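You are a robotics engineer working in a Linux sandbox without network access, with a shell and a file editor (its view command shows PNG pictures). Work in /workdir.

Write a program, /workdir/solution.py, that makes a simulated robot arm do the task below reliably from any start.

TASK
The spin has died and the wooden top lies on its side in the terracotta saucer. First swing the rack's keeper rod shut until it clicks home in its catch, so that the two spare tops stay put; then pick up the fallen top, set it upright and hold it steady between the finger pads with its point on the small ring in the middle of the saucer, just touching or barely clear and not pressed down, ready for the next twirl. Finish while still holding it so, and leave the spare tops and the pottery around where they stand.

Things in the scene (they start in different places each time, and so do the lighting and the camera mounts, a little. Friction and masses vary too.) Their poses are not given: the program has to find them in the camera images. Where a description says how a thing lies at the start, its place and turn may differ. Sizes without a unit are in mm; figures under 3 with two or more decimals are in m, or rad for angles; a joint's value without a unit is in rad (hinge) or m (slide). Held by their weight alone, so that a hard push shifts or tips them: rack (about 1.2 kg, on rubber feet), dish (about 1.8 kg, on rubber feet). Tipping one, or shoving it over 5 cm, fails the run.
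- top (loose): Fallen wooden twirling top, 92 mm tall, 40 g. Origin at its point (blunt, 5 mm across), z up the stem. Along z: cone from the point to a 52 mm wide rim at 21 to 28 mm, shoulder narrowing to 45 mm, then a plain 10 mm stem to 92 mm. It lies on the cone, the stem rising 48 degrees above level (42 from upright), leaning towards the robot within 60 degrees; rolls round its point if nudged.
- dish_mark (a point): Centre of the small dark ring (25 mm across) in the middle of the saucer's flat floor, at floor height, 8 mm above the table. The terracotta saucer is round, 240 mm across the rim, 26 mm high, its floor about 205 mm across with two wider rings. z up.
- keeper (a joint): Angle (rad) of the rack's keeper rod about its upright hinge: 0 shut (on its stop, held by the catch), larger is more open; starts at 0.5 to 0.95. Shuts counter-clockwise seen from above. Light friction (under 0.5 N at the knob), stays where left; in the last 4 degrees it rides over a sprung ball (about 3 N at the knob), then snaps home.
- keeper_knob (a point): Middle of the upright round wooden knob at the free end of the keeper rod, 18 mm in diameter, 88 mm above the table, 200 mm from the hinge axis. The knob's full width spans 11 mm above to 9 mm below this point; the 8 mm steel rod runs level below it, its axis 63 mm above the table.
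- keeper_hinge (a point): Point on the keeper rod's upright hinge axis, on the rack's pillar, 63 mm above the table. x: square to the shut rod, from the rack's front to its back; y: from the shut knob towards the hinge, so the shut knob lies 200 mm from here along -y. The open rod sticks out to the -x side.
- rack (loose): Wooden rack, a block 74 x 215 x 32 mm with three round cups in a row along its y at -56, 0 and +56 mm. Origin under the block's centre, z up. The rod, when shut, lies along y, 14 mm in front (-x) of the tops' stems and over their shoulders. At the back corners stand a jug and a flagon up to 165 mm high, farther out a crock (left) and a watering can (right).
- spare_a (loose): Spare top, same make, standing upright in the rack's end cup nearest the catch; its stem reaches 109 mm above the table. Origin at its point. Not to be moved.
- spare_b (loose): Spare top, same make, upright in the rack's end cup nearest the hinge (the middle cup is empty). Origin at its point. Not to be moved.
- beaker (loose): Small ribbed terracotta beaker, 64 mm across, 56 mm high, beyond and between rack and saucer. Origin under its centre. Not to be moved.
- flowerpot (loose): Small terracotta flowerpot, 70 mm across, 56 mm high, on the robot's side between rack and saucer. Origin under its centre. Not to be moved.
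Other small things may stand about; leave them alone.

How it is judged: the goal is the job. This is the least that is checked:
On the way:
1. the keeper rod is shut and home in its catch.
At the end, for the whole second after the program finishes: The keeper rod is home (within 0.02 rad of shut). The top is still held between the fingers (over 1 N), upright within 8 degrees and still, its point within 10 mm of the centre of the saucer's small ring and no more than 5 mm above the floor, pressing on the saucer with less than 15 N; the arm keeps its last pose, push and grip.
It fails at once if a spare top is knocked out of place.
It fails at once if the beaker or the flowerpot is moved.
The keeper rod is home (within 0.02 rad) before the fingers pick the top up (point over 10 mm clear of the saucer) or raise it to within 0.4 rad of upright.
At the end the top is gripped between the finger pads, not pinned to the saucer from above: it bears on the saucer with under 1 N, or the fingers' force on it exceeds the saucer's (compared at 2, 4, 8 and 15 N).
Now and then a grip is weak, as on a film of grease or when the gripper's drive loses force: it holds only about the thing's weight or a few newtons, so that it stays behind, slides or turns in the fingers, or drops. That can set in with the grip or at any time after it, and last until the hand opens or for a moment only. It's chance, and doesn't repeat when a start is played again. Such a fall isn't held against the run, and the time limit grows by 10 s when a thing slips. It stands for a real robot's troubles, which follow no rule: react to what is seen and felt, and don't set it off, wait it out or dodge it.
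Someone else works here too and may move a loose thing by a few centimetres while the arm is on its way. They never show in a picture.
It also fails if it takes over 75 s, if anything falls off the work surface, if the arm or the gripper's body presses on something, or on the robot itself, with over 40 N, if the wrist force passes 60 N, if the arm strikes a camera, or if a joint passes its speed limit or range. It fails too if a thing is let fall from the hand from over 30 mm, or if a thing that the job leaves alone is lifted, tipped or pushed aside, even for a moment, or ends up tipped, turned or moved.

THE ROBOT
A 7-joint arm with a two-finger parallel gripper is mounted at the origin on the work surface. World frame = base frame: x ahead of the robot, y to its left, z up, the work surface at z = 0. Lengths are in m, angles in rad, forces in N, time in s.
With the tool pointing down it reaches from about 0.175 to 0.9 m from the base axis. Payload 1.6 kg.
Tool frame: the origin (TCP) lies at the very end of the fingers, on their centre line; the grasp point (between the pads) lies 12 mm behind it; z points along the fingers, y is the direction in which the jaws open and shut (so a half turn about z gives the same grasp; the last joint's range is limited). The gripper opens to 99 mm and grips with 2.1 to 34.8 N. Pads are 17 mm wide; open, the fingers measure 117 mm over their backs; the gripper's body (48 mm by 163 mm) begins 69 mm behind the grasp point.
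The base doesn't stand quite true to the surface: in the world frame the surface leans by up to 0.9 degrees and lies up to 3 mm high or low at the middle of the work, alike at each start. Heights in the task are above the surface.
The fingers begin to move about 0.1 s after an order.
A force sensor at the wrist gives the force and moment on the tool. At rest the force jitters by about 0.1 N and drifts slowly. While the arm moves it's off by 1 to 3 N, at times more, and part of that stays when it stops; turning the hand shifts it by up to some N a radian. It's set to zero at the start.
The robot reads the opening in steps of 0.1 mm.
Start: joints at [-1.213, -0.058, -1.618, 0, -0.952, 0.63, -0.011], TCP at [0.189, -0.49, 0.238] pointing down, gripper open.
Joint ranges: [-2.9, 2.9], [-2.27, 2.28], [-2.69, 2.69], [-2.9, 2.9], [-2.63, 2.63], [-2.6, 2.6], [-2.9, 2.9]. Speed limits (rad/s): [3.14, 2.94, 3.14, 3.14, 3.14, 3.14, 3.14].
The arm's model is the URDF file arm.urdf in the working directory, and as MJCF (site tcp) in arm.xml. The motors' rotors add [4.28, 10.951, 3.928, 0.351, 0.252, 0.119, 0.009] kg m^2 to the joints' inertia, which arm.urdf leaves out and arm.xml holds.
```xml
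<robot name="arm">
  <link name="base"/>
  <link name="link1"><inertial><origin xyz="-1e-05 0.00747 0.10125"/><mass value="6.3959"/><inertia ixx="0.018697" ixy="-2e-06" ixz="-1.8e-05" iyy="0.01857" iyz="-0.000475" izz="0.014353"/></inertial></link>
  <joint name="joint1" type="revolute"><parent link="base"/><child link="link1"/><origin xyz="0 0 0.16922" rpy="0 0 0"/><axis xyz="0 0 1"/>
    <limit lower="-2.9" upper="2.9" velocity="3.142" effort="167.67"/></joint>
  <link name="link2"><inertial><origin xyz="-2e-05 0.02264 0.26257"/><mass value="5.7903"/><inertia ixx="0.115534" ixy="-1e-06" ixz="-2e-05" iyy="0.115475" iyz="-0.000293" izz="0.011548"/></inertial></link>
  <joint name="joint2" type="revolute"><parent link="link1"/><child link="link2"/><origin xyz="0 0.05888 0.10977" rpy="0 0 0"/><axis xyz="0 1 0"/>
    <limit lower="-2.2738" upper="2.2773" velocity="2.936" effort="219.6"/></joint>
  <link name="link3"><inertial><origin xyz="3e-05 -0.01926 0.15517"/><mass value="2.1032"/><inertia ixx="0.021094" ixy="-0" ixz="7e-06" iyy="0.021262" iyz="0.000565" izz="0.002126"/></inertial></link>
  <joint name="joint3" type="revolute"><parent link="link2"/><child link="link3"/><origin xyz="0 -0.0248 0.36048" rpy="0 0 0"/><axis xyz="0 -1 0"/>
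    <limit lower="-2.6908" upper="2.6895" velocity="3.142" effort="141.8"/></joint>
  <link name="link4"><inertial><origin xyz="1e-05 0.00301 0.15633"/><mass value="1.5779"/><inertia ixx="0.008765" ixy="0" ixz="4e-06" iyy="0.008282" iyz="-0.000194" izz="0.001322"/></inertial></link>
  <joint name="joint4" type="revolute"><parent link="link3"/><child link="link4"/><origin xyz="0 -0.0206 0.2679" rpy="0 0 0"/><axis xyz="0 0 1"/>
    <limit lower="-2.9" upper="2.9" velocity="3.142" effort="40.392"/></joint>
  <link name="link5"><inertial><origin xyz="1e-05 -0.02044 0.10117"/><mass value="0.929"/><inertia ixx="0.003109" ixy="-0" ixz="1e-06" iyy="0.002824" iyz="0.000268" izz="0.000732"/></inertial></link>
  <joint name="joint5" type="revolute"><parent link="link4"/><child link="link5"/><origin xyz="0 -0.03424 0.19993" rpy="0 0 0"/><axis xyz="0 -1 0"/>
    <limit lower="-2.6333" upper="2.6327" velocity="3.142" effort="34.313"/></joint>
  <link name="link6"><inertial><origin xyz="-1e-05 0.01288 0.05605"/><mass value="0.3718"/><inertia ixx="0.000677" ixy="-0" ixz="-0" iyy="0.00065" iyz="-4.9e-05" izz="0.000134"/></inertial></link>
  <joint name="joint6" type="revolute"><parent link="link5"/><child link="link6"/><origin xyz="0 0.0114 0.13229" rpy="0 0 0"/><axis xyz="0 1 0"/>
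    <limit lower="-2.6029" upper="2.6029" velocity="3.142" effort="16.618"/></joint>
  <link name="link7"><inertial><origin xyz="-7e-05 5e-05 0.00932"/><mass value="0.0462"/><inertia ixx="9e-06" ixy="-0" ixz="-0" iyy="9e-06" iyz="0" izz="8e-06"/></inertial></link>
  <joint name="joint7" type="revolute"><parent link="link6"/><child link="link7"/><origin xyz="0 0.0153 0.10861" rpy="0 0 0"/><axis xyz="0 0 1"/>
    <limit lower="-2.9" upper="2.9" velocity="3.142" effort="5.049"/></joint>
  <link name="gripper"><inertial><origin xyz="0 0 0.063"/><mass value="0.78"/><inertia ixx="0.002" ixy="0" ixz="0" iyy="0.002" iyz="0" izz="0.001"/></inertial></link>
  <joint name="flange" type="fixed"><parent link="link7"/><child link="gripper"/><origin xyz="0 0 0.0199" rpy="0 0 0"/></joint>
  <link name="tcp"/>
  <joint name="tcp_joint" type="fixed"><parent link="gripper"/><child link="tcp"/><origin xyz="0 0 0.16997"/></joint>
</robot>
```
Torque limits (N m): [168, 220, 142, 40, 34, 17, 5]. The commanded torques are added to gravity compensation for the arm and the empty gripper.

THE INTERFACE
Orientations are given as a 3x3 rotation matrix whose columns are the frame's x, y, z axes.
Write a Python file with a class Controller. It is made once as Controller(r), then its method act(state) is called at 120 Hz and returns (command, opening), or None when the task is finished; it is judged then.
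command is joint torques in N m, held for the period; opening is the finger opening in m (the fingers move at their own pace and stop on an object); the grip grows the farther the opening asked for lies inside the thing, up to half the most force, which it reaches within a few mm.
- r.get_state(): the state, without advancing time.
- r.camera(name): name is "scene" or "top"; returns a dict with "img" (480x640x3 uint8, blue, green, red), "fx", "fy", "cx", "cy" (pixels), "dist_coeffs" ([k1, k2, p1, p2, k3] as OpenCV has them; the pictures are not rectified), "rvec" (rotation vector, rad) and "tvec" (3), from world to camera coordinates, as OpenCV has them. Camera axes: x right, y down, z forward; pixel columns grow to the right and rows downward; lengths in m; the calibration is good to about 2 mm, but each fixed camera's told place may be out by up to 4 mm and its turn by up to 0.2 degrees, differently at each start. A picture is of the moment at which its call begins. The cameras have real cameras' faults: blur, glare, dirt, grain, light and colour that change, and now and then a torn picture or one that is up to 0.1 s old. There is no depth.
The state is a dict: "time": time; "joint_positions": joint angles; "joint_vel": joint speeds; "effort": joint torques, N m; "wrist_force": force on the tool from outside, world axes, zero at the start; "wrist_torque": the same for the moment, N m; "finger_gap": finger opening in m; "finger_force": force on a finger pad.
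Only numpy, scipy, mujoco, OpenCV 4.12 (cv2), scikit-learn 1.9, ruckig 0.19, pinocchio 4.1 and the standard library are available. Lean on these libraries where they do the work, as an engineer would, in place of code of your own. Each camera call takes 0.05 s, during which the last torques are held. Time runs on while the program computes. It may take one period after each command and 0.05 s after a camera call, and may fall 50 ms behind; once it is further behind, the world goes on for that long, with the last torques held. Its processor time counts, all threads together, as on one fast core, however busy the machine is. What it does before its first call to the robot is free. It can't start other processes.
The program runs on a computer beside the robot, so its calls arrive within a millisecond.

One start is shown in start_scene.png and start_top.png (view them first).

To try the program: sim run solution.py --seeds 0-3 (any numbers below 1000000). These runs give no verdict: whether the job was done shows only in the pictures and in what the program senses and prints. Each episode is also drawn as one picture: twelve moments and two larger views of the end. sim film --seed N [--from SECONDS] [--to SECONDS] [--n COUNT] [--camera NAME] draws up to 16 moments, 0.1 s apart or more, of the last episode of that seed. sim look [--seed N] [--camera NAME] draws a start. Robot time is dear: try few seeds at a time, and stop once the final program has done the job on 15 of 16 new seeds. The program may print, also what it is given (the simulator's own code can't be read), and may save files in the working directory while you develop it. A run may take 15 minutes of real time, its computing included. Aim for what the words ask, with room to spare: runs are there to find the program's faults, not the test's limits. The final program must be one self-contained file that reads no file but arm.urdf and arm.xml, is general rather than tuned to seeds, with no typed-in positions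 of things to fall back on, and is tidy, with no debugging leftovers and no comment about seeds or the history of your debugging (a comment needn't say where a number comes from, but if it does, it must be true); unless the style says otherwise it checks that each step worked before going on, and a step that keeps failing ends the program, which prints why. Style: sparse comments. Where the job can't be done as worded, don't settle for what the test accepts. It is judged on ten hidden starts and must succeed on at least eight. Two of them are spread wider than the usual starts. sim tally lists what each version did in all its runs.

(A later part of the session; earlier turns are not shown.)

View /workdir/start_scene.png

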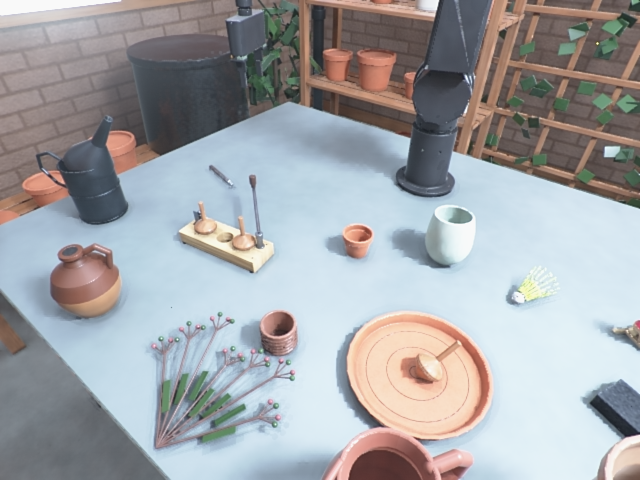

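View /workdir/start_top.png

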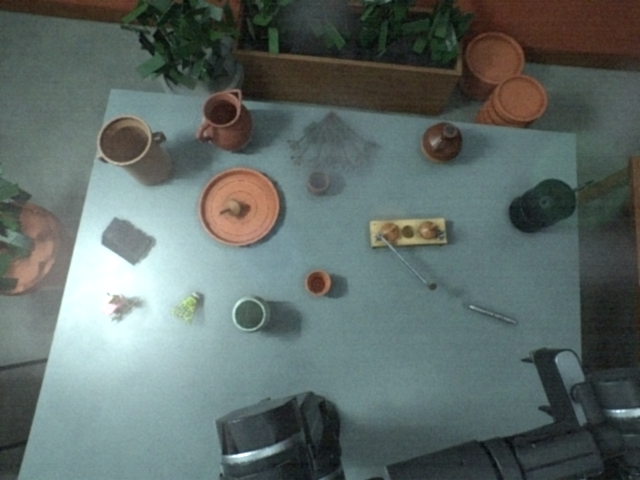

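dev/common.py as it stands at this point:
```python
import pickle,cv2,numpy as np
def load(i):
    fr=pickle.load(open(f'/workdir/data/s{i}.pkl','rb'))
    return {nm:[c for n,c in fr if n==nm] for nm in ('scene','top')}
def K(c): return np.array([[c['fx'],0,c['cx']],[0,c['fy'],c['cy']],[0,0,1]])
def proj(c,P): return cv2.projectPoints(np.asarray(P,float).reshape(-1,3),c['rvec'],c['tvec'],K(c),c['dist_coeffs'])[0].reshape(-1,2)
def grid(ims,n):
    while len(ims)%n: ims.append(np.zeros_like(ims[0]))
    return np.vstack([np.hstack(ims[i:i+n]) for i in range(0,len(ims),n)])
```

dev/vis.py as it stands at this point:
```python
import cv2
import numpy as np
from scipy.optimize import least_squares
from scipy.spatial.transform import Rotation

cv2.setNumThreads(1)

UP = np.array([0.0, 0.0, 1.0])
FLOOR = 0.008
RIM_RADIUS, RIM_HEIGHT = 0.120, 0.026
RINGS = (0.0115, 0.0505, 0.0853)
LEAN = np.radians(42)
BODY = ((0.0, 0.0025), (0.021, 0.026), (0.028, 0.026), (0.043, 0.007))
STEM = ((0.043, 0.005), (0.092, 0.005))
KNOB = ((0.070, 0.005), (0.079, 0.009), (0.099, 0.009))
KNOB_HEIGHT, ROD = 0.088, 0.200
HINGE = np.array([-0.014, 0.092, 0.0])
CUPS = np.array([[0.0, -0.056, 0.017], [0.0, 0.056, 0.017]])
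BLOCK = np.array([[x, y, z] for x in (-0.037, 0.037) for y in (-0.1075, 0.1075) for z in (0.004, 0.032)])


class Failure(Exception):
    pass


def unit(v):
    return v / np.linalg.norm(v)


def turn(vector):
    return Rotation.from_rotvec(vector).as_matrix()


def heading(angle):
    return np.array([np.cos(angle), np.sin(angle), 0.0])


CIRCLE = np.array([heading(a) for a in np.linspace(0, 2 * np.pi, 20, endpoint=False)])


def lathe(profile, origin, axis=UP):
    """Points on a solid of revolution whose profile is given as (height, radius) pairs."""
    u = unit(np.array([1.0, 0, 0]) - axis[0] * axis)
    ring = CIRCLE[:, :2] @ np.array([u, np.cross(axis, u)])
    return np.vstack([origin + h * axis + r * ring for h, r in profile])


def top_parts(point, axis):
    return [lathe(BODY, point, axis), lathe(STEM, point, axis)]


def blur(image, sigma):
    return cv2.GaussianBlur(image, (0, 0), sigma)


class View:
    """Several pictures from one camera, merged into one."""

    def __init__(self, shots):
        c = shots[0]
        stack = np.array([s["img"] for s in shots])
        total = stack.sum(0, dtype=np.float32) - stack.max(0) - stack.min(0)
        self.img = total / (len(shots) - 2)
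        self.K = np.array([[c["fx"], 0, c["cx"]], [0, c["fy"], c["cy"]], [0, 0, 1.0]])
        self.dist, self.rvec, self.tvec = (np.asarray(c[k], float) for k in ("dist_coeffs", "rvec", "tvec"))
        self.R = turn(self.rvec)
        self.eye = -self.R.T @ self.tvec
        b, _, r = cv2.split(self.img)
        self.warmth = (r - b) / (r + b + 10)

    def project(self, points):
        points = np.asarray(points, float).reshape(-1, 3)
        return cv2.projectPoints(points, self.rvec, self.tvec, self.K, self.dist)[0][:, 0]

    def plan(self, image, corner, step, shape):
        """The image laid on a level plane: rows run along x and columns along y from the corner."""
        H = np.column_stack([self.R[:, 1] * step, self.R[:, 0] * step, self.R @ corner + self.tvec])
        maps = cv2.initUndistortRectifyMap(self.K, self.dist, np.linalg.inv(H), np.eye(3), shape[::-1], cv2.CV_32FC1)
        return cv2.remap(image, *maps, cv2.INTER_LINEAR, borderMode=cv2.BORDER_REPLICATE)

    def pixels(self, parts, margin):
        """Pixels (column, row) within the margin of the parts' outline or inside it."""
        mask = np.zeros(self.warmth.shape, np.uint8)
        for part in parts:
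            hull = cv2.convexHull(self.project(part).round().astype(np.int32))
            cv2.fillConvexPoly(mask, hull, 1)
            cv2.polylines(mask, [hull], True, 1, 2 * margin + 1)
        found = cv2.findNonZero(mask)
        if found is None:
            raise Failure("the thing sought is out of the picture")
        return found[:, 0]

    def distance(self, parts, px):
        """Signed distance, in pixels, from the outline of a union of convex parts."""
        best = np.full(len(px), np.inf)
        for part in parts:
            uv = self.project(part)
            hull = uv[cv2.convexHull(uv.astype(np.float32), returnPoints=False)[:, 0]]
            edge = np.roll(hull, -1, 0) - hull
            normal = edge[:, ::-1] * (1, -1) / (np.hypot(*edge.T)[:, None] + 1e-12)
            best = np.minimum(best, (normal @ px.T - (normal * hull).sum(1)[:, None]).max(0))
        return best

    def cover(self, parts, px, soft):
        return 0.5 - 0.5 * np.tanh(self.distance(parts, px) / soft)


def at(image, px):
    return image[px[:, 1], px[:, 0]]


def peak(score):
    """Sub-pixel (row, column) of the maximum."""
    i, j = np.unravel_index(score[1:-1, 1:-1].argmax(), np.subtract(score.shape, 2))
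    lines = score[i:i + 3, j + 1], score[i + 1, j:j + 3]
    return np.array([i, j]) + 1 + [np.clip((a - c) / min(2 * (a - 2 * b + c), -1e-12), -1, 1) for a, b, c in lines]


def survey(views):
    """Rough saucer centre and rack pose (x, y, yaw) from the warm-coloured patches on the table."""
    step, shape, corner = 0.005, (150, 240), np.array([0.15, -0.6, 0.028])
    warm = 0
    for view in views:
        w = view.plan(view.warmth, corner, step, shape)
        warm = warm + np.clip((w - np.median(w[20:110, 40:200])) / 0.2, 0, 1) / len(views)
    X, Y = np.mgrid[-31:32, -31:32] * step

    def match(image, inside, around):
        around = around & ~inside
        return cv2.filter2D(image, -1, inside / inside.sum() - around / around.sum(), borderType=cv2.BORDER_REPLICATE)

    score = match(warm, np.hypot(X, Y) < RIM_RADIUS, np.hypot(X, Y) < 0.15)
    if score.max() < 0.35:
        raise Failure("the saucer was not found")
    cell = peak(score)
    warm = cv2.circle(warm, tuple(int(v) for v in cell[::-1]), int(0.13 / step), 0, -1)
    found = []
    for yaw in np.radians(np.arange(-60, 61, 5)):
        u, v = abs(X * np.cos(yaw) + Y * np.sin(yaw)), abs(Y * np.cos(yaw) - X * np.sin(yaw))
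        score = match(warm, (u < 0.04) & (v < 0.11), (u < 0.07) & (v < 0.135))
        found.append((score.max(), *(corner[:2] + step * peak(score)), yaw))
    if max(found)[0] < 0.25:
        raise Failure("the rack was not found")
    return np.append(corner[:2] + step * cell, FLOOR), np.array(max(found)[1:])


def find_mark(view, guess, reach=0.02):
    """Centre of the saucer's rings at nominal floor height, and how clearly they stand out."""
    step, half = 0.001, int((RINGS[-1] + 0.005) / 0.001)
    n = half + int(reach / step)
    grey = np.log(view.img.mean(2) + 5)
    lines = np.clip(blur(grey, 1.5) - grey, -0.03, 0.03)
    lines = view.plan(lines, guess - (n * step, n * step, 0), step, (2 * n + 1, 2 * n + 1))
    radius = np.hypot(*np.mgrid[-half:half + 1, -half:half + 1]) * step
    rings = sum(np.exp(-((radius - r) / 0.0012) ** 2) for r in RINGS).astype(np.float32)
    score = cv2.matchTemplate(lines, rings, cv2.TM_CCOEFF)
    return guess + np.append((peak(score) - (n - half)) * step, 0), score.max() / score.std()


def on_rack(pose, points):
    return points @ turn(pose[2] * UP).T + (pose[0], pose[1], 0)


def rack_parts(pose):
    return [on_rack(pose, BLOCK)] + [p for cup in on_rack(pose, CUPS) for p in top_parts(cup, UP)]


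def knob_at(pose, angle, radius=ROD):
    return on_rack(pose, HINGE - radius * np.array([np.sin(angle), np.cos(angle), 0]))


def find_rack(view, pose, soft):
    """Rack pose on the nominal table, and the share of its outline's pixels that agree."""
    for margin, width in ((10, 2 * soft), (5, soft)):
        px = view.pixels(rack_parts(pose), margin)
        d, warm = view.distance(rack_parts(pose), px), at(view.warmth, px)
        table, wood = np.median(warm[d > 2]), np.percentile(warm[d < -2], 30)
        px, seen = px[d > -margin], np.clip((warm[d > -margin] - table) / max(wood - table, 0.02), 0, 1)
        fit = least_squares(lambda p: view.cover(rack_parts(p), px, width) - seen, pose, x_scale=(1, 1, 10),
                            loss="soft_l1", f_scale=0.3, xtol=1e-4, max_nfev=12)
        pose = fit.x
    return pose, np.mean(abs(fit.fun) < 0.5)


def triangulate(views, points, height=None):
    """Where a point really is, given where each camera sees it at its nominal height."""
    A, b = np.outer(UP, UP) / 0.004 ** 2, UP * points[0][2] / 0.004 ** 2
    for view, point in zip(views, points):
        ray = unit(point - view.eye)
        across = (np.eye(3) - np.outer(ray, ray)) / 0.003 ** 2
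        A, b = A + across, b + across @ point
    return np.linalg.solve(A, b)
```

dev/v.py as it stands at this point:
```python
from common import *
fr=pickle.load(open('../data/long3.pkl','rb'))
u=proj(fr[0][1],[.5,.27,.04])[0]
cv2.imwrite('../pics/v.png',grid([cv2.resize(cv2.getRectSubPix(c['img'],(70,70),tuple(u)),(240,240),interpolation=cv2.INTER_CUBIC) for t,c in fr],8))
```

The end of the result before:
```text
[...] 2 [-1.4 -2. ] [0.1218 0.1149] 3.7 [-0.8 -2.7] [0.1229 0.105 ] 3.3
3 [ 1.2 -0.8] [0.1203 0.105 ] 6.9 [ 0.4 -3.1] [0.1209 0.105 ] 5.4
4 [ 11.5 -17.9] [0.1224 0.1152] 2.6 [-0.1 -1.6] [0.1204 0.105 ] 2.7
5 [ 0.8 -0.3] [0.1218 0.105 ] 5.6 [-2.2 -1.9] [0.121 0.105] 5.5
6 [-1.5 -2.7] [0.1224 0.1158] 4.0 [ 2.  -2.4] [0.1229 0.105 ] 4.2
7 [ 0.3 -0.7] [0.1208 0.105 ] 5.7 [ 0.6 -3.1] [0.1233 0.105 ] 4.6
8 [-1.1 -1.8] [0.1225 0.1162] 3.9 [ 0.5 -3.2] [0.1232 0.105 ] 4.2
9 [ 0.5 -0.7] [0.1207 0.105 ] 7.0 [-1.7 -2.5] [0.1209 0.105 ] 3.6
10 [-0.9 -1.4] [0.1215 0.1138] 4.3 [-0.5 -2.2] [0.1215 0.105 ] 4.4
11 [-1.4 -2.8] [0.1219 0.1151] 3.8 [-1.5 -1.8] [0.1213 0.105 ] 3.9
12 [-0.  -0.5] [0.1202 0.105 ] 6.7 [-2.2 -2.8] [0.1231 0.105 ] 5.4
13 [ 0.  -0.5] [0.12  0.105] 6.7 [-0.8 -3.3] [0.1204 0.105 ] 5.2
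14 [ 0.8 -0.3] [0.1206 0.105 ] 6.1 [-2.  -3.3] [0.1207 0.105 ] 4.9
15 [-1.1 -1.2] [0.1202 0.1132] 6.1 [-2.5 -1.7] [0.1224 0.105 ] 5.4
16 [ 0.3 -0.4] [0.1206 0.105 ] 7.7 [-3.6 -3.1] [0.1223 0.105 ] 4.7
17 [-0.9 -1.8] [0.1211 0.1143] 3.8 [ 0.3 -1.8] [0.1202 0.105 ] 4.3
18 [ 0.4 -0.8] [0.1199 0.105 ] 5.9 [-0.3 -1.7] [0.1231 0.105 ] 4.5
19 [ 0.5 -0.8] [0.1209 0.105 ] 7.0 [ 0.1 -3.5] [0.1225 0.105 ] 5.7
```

```bash
cd /workdir; cat > dev/part_vision.py <<'E'
"""Shut the rack's keeper rod, then stand the fallen top on the saucer's ring and hold it there."""
import cv2
import mujoco
import numpy as np
from scipy.optimize import least_squares
from scipy.spatial.transform import Rotation

cv2.setNumThreads(1)

DT = 1 / 120
UP = np.array([0.0, 0.0, 1.0])

# Shapes; round things are lists of (height, radius).
FLOOR = 0.008
SAUCER = ((-0.004, 0.113), (0.016, 0.121))
RINGS = (0.0115, 0.0505, 0.0853)
BODY = ((0.0, 0.0025), (0.021, 0.026), (0.028, 0.026), (0.043, 0.007))
STEM = ((0.043, 0.005), (0.092, 0.005))
BELLY = 0.0245
LEAN = np.radians(42)
KNOB = ((0.068, 0.005), (0.079, 0.009), (0.099, 0.009))
ROD, ROD_HEIGHT = 0.200, 0.063
HINGE = np.array([-0.014, 0.092, 0.0])
CUPS = np.array([[0.0, -0.056, 0.017], [0.0, 0.056, 0.017]])
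BLOCK = ((-0.037, 0.037), (-0.1075, 0.1075), (0.004, 0.032))
PAD_DEPTH = 0.012


class Failure(Exception):
    pass


# ---------------------------------------------------------------- geometry

def unit(v):
    return v / np.linalg.norm(v)


def turn(vector):
    return Rotation.from_rotvec(vector).as_matrix()


def turn_between(R_from, R_to):
    return Rotation.from_matrix(R_to @ R_from.T).as_rotvec()


def heading(angle):
    return np.array([np.cos(angle), np.sin(angle), 0.0])


def leaning(azimuth, tilt):
    return np.sin(tilt) * heading(azimuth) + np.cos(tilt) * UP


def box(spans):
    return np.array([(x, y, z) for x in spans[0] for y in spans[1] for z in spans[2]])


def lathe(profile, origin, axis=UP, sides=20):
    u = unit(np.array([1.0, 0, 0]) - axis[0] * axis)
    angles = np.arange(sides) * 2 * np.pi / sides
    ring = np.outer(np.cos(angles), u) + np.outer(np.sin(angles), np.cross(axis, u))
    return np.vstack([origin + h * axis + r * ring for h, r in profile])


def top_parts(point, axis):
    return [lathe(BODY, point, axis), lathe(STEM, point, axis)]


def saucer_parts(mark):
    return [lathe(SAUCER, mark, sides=48)]


def lying(x, y, azimuth):
    """Point and axis of a top that lies on its cone."""
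    return np.array([x, y, FLOOR + BODY[0][1] * np.sin(LEAN)]), leaning(azimuth, LEAN)


def on_rack(rack, points):
    return points @ turn(rack[2] * UP).T + (rack[0], rack[1], 0)


def rack_parts(rack):
    return [on_rack(rack, box(BLOCK))] + [p for cup in on_rack(rack, CUPS) for p in top_parts(cup, UP)]


def on_rod(rack, angle, radius=ROD):
    return on_rack(rack, HINGE - radius * np.array([np.sin(angle), np.cos(angle), 0]))


def hand_parts(p, R, gap):
    """Generous convex outlines of the fingers, the gripper's body and the wrist."""
    half = gap / 2
    parts = [np.vstack([box(((-0.010, 0.010), (s * half, s * (half + 0.011)), (0.001, -0.025))),
                        box(((-0.013, 0.013), (s * half, s * (half + 0.028)), (-0.081, -0.082)))]) for s in (-1, 1)]
    parts += [box(((-0.028, 0.028), (-0.085, 0.085), (-0.078, -0.17))),
              lathe(((-0.15, 0.055), (-0.33, 0.065)), np.zeros(3))]
    return [part @ R.T + p for part in parts]


# ---------------------------------------------------------------- vision

def blur(image, sigma):
    return cv2.GaussianBlur(image, (0, 0), sigma)


def at(image, px):
    return image[px[:, 1], px[:, 0]]


def peak(score):
    """Sub-pixel (row, column) of the maximum."""
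    i, j = np.unravel_index(score[1:-1, 1:-1].argmax(), np.subtract(score.shape, 2))
    lines = score[i:i + 3, j + 1], score[i + 1, j:j + 3]
    return np.array([i, j]) + 1 + [np.clip((a - c) / min(2 * (a - 2 * b + c), -1e-12), -1, 1) for a, b, c in lines]


def solve(residual, start, scale):
    return least_squares(residual, start, x_scale=scale, loss="soft_l1", f_scale=0.3, ftol=1e-3, max_nfev=12)


class View:
    """A trimmed mean of several pictures from one camera, with the robot's hand masked out."""

    def __init__(self, shots, hand=()):
        c = shots[0]
        stack = np.array([s["img"] for s in shots])
        self.img = (stack.sum(0, dtype=np.float32) - stack.max(0) - stack.min(0)) / (len(shots) - 2)
        self.K = np.array([[c["fx"], 0, c["cx"]], [0, c["fy"], c["cy"]], [0, 0, 1.0]])
        self.dist, self.rvec, self.tvec = (np.asarray(c[k], float) for k in ("dist_coeffs", "rvec", "tvec"))
        self.R = turn(self.rvec)
        self.eye = -self.R.T @ self.tvec
        b, g, r = cv2.split(self.img)
        self.warmth = (r - b) / (r + b + 10)
        self.light = np.log((b + g + r) / 3 + 5)
        self.free = 1 - self.mask([part for part in hand if self.faces(part)], 0)

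    def faces(self, points):
        local = points @ self.R.T + self.tvec
        return np.all(np.hypot(local[:, 0], local[:, 1]) < 1.3 * local[:, 2])

    def project(self, points):
        points = np.asarray(points, float).reshape(-1, 3)
        return cv2.projectPoints(points, self.rvec, self.tvec, self.K, self.dist)[0][:, 0]

    def unproject(self, pixel, height):
        xy = cv2.undistortPoints(np.array([[pixel]], float), self.K, self.dist)[0, 0]
        ray = self.R.T @ np.append(xy, 1)
        return self.eye + ray * (height - self.eye[2]) / ray[2]

    def plan(self, image, corner, step, shape):
        """The image laid on a level plane; rows count along x and columns along y from the corner."""
        H = np.column_stack([self.R[:, 1] * step, self.R[:, 0] * step, self.R @ corner + self.tvec])
        maps = cv2.initUndistortRectifyMap(self.K, self.dist, np.linalg.inv(H), np.eye(3), shape[::-1], cv2.CV_32FC1)
        return cv2.remap(image, *maps, cv2.INTER_LINEAR, borderMode=cv2.BORDER_REPLICATE)

    def sample(self, image, points):
        return cv2.remap(image, self.project(points)[None].astype(np.float32), None, cv2.INTER_LINEAR)[0]

    def mask(self, parts, margin):
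        mask = np.zeros(self.warmth.shape, np.uint8)
        for part in parts:
            hull = cv2.convexHull(self.project(part).round().astype(np.int32))
            cv2.fillConvexPoly(mask, hull, 1)
            cv2.polylines(mask, [hull], True, 1, 2 * margin + 1)
        return mask

    def pixels(self, parts, margin):
        """Unhidden pixels (column, row) in or near the parts."""
        found = cv2.findNonZero(self.mask(parts, margin) & self.free)
        if found is None or len(found) < 30:
            raise Failure("the thing sought is hidden or out of the picture")
        return found[:, 0]

    def distance(self, parts, px):
        """Signed distance in pixels from the outline of a union of convex parts."""
        best = np.full(len(px), np.inf)
        for part in parts:
            uv = self.project(part)
            hull = uv[cv2.convexHull(uv.astype(np.float32), returnPoints=False)[:, 0]]
            edge = np.roll(hull, -1, 0) - hull
            normal = edge[:, ::-1] * (1, -1) / (np.hypot(*edge.T)[:, None] + 1e-12)
            best = np.minimum(best, (normal @ px.T - (normal * hull).sum(1)[:, None]).max(0))
        return best

    def cover(self, parts, px, soft):
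        return 0.5 - 0.5 * np.tanh(self.distance(parts, px) / soft)


def survey(views):
    """Rough saucer centre and rack pose (x, y, yaw) from the warm-coloured patches on the table."""
    step, shape, corner = 0.005, (150, 240), np.array([0.15, -0.6, 0.028])
    warm, weight = 0, 1e-3
    for view in views:
        w, free = (view.plan(image, corner, step, shape) for image in (view.warmth, view.free))
        warm, weight = warm + free * np.clip((w - np.median(w[20:110, 40:200])) / 0.2, 0, 1), weight + free
    warm = (warm / weight).astype(np.float32)
    X, Y = np.mgrid[-31:32, -31:32] * step

    def match(inside, around):
        around = around & ~inside
        return cv2.filter2D(warm, -1, inside / inside.sum() - around / around.sum(), borderType=cv2.BORDER_REPLICATE)

    score = match(np.hypot(X, Y) < 0.12, np.hypot(X, Y) < 0.15)
    if score.max() < 0.3:
        raise Failure("the saucer was not found")
    cell = peak(score)
    cv2.circle(warm, tuple(int(v) for v in cell[::-1]), int(0.13 / step), 0, -1)
    found = []
    for yaw in np.radians(np.arange(-60, 61, 5)):
        u, v = abs(X * np.cos(yaw) + Y * np.sin(yaw)), abs(Y * np.cos(yaw) - X * np.sin(yaw))
        score = match((u < 0.04) & (v < 0.11), (u < 0.07) & (v < 0.135))
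        found.append((score.max(), *(corner[:2] + step * peak(score)), yaw))
    if max(found)[0] < 0.2:
        raise Failure("the rack was not found")
    return np.append(corner[:2] + step * cell, FLOOR), np.array(max(found)[1:])


def fit_outline(view, shape, pose, scale, margins):
    """Fit a warm-coloured shape against the grey table; also returns the share of pixels that agree."""
    for margin in margins:
        px = view.pixels(shape(pose), margin)
        d = view.distance(shape(pose), px)
        px, d = px[d > -margin], d[d > -margin]
        warm = at(view.warmth, px)
        if min(np.sum(d > 2), np.sum(d < -2)) < 20:
            return pose, 0.0
        table = np.median(warm[d > 2])
        thing = np.percentile(warm[d < -2], 30 if margin < 10 else 60)
        seen = np.clip((warm - table) / max(thing - table, 0.02), 0, 1)
        fit = solve(lambda p: view.cover(shape(p), px, margin / 4) - seen, pose, scale)
        pose = fit.x
    return pose, np.mean(abs(fit.fun) < 0.5)


def find_rack(view, guess):
    rack, quality = fit_outline(view, rack_parts, guess, (1, 1, 10), (14, 8, 5))
    return rack if quality > 0.9 else None


def find_mark(view, guess):
    """Centre of the saucer's floor: from its outline, refined on the rings where they show."""
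    xy, quality = fit_outline(view, lambda p: saucer_parts(np.append(p, FLOOR)), guess[:2], (1, 1), (14, 6))
    if quality < 0.85:
        return None
    mark, step, half, reach = np.append(xy, FLOOR), 0.001, 90, 6
    n = half + reach
    lines = np.clip(blur(view.light, 1.5) - view.light, -0.03, 0.03) * view.free
    lines = view.plan(lines, mark - (n * step, n * step, 0), step, (2 * n + 1, 2 * n + 1))
    radius = np.hypot(*np.mgrid[-half:half + 1, -half:half + 1]) * step
    rings = sum(np.exp(-((radius - r) / 0.0012) ** 2) for r in RINGS).astype(np.float32)
    score = cv2.matchTemplate(lines, rings, cv2.TM_CCOEFF_NORMED)
    shift = peak(score) - reach
    if score.max() > 0.08 and abs(shift).max() < reach - 1:
        mark[:2] += shift * step
    return mark


def find_keeper(views, racks):
    """Keeper angle, from the dark warm knob at the end of the thin rod."""
    angles = np.arange(-0.06, 1.25, 0.005)
    total = 0
    for view, rack in zip(views, racks):
        knobs = np.array([on_rod(rack, a) for a in angles])
        size = 0.009 * view.K[0, 0] / np.linalg.norm(view.eye - knobs[len(knobs) // 2])
        brown = view.warmth - 0.3 * view.light
        spot = (blur(brown, 0.5 * size) - blur(brown, 1.6 * size)) * view.free
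        line = blur(np.minimum(abs(blur(view.light, 0.7) - blur(view.light, 2.5)), 0.1), 0.8) * view.free
        hinge = on_rack(rack, HINGE)
        rod = [view.sample(line, hinge + s * (knobs - hinge) + ROD_HEIGHT * UP) for s in np.linspace(0.4, 0.9, 11)]
        total = total + view.sample(spot, knobs + 0.085 * UP) + 0.5 * np.median(rod, 0) * np.clip(angles / 0.4, 0, 1)
    return angles[total.argmax()], total.max() / len(views)


def wood_map(view, mark):
    """How much each pixel looks like the top's yellowish wood (1) rather than saucer or table (0)."""
    b, g, r = cv2.split(blur(view.img, 0.6))
    hue = (g - b) / np.maximum(r - b, 8)
    inner = view.pixels([lathe(((0.0, 0.1),), mark)], 0)
    light, values = at(view.light, inner), at(hue, inner)
    keep = np.ones(len(inner), bool)
    for _ in range(3):
        trend = np.polyfit(light[keep], values[keep], 1)
        rest = values - np.polyval(trend, light)
        keep = abs(rest - np.median(rest)) < 3.5 * np.median(abs(rest - np.median(rest))) + 0.005
    excess = hue - np.polyval(trend, np.clip(view.light, *np.percentile(light[keep], (1, 99))))
    warm = np.clip(view.warmth / np.median(at(view.warmth, inner)) * 4 - 0.6, 0, 1)
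    inside = cv2.erode(view.mask(saucer_parts(mark), 0), np.ones((5, 5), np.uint8))
    size = 0.026 * view.K[0, 0] / np.linalg.norm(view.eye - mark)
    spot = blur(np.clip(excess, 0, 0.3) * warm * inside * view.free, 0.4 * size)
    wood = excess / max(0.8 * spot.max(), 0.03)
    return np.clip(wood + 0.5 * (1 - inside), 0, 1) * warm, peak(spot)[::-1]


def overlap(view, wood, parts):
    """Intersection over union of the parts' image and the wood near it."""
    px = view.pixels(parts, 4)
    model, seen = view.distance(parts, px) < 0, at(wood, px) > 0.5
    return np.sum(model & seen) / max(np.sum(model | seen), 1)


def find_fallen(view, mark):
    """(x, y, azimuth of the stem) of the top lying in the saucer, and how well that fits."""
    wood, pixel = wood_map(view, mark)
    belly = view.unproject(pixel, FLOOR + 0.022)
    starts = [np.append((belly - BELLY * leaning(a, LEAN))[:2], a) for a in np.radians(np.arange(0, 360, 10))]
    px = view.pixels([part for s in starts[::2] for part in top_parts(*lying(*s))], 4)

    def misfit(pose, soft, px):
        return view.cover(top_parts(*lying(*pose)), px, soft) - at(wood, px)

    cost = np.array([np.sum(misfit(s, 2.0, px) ** 2) for s in starts])
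    dips = [i for i in np.argsort(cost) if cost[i] <= min(cost[i - 1], cost[(i + 1) % len(cost)])][:3]
    found = []
    for i in dips:
        pose = starts[i]
        for soft in (2.0, 1.0):
            near = view.pixels(top_parts(*lying(*pose)), 6)
            pose = solve(lambda p: misfit(p, soft, near), pose, (1, 1, 20)).x
        found.append((np.sum(misfit(pose, 1.0, px) ** 2), *pose))
    pose = np.array(min(found)[1:])
    return pose, overlap(view, wood, top_parts(*lying(*pose)))


def true_offset(views, points):
    """Shift from where the first camera sees a point, at its nominal height, to where all agree it is."""
    A, b = np.outer(UP, UP) / 0.003 ** 2, UP * points[0][2] / 0.003 ** 2
    for view, point in zip(views, points):
        ray = unit(point - view.eye)
        across = (np.eye(3) - np.outer(ray, ray)) / 0.003 ** 2
        A, b = A + across, b + across @ point
    return np.linalg.solve(A, b) - points[0]
E
cd dev; cat >> common.py <<'E'
def overlay(v,parts,centre,w=50,f=5,img=None):
    u=(v.project(centre)[0].round()-w).astype(int)
    src=v.img if img is None else np.dstack([img*255]*3).astype('f')
    im=cv2.getRectSubPix(src.astype('f'),(2*w,2*w),tuple(u+w-.5))
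    im=cv2.resize(im,None,fx=f,fy=f,interpolation=cv2.INTER_CUBIC).clip(0,255).astype('u1')
    for part in parts:
        h=cv2.convexHull(((v.project(part)-u+.5)*f-.5).round().astype('i')); cv2.polylines(im,[h],True,(255,80,0))
    return im
E
cat > t4.py <<'E'
from common import *
from part_vision import *
import time
np.set_printoptions(precision=4,suppress=True,linewidth=200)
out=[];o2=[]
for i in range(20):
    d=load(i); t0=time.process_time(); V=[View(d['scene']),View(d['top'])]
    m,r=survey(V); M=[find_mark(v,m) for v in V]; Rk=[find_rack(v,r) for v in V]
    ok=[k for k in (0,1) if Rk[k] is not None]
    ks=[find_keeper([V[k]],[Rk[k]]) for k in ok]; t1=time.process_time()
    v=View([d['scene'][-1]]*3); vt=View([d['top'][-1]]*3)
    pose,q=find_fallen(v,M[0]); t2=time.process_time()
    print(i,(M[1]-M[0])*1e3,np.round(ks,3).ravel(),pose,round(q,2),round(t1-t0,2),round(t2-t1,2))
    P=lying(*pose); c=P[0]+.04*P[1]
    out+=[overlay(v,top_parts(*P),c,32,4),overlay(v,top_parts(*P),c,32,4,wood_map(v,M[0])[0]),overlay(vt,top_parts(P[0]+M[1]-M[0],P[1]),c,16,8)]
    k=on_rod(Rk[0],ks[0][0]); o2.append(overlay(V[0],[lathe(KNOB,k)],k+.08*UP,20,6))
cv2.imwrite('../pics/v.png',grid(out,9)); cv2.imwrite('../pics/v2.png',grid(o2,5))
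E
OMP_NUM_THREADS=1 python3 t4.py
```

View /workdir/pics/v.png

View /workdir/pics/v2.png

```text
0 [4.5403 4.802  0.    ] [0.675 0.406 0.695 0.167] [ 0.4553 -0.0764  3.3514] 0.77 0.2 0.07
1 [-6.3002  2.9867  0.    ] [0.61  0.255 0.62  0.155] [0.5733 0.2809 2.4202] 0.94 0.21 0.08
2 [9.4456 2.6093 0.    ] [0.565 0.359 0.585 0.276] [ 0.5415 -0.2553  3.3176] 0.92 0.2 0.07
3 [-0.9516 -2.3411  0.    ] [0.62  0.254 0.625 0.159] [0.5286 0.3003 3.7319] 0.83 0.2 0.07
4 [6.3649 7.3672 0.    ] [0.765 0.305 0.775 0.233] [ 0.5738 -0.1578  2.4726] 0.88 0.19 0.08
5 [1.0061 2.0255 0.    ] [0.515 0.323 0.535 0.162] [0.5737 0.0917 3.7155] 0.84 0.18 0.08
6 [4.6717 6.3682 0.    ] [0.685 0.247 0.7   0.212] [ 0.5004 -0.3024  3.4969] 0.74 0.19 0.07
7 [ 0.9088 -1.5435  0.    ] [0.93  0.302 0.93  0.254] [0.6221 0.2284 3.4875] 0.86 0.19 0.08
8 [0.6186 3.7183 0.    ] [0.77  0.472 0.795 0.271] [ 0.5541 -0.2099  3.4323] 0.91 0.2 0.09
9 [6.673  1.7538 0.    ] [0.82  0.351 0.815 0.183] [0.5791 0.2322 2.8279] 0.82 0.2 0.09
10 [1.2552 2.4226 0.    ] [0.895 0.306 0.905 0.206] [ 0.5711 -0.211   2.2929] 0.94 0.19 0.07
11 [-1.1873  7.5142  0.    ] [0.725 0.3  ] [ 0.5607 -0.3266  3.7286] 0.9 0.21 0.06
12 [-2.5486  4.2694  0.    ] [0.57  0.232 0.58  0.223] [0.5785 0.2247 2.6285] 0.94 0.18 0.1
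13 [8.6    4.7734 0.    ] [0.71  0.319 0.705 0.233] [0.5978 0.2242 3.5738] 0.92 0.2 0.07
14 [2.5474 1.4234 0.    ] [0.625 0.284 0.635 0.169] [0.4988 0.1078 4.612 ] 0.85 0.2 0.07
15 [ 4.4354 -1.6832  0.    ] [0.905 0.299 0.92  0.21 ] [ 0.5104 -0.166   2.9918] 0.9 0.19 0.07
16 [-7.237  -6.4165  0.    ] [0.61  0.233 0.61  0.3  ] [0.5868 0.2042 3.2702] 0.89 0.2 0.06
17 [-2.4603  5.2116  0.    ] [0.57  0.342 0.585 0.205] [ 0.5512 -0.1613  2.6084] 0.82 0.19 0.07
18 [-3.3286 -2.2149  0.    ] [0.775 0.299 0.78  0.16 ] [0.5512 0.3116 3.3642] 0.93 0.18 0.08
19 [4.2044 2.1248 0.    ] [0.9   0.307 0.9   0.241] [0.5936 0.2229 3.4433] 0.8 0.19 0.08
```

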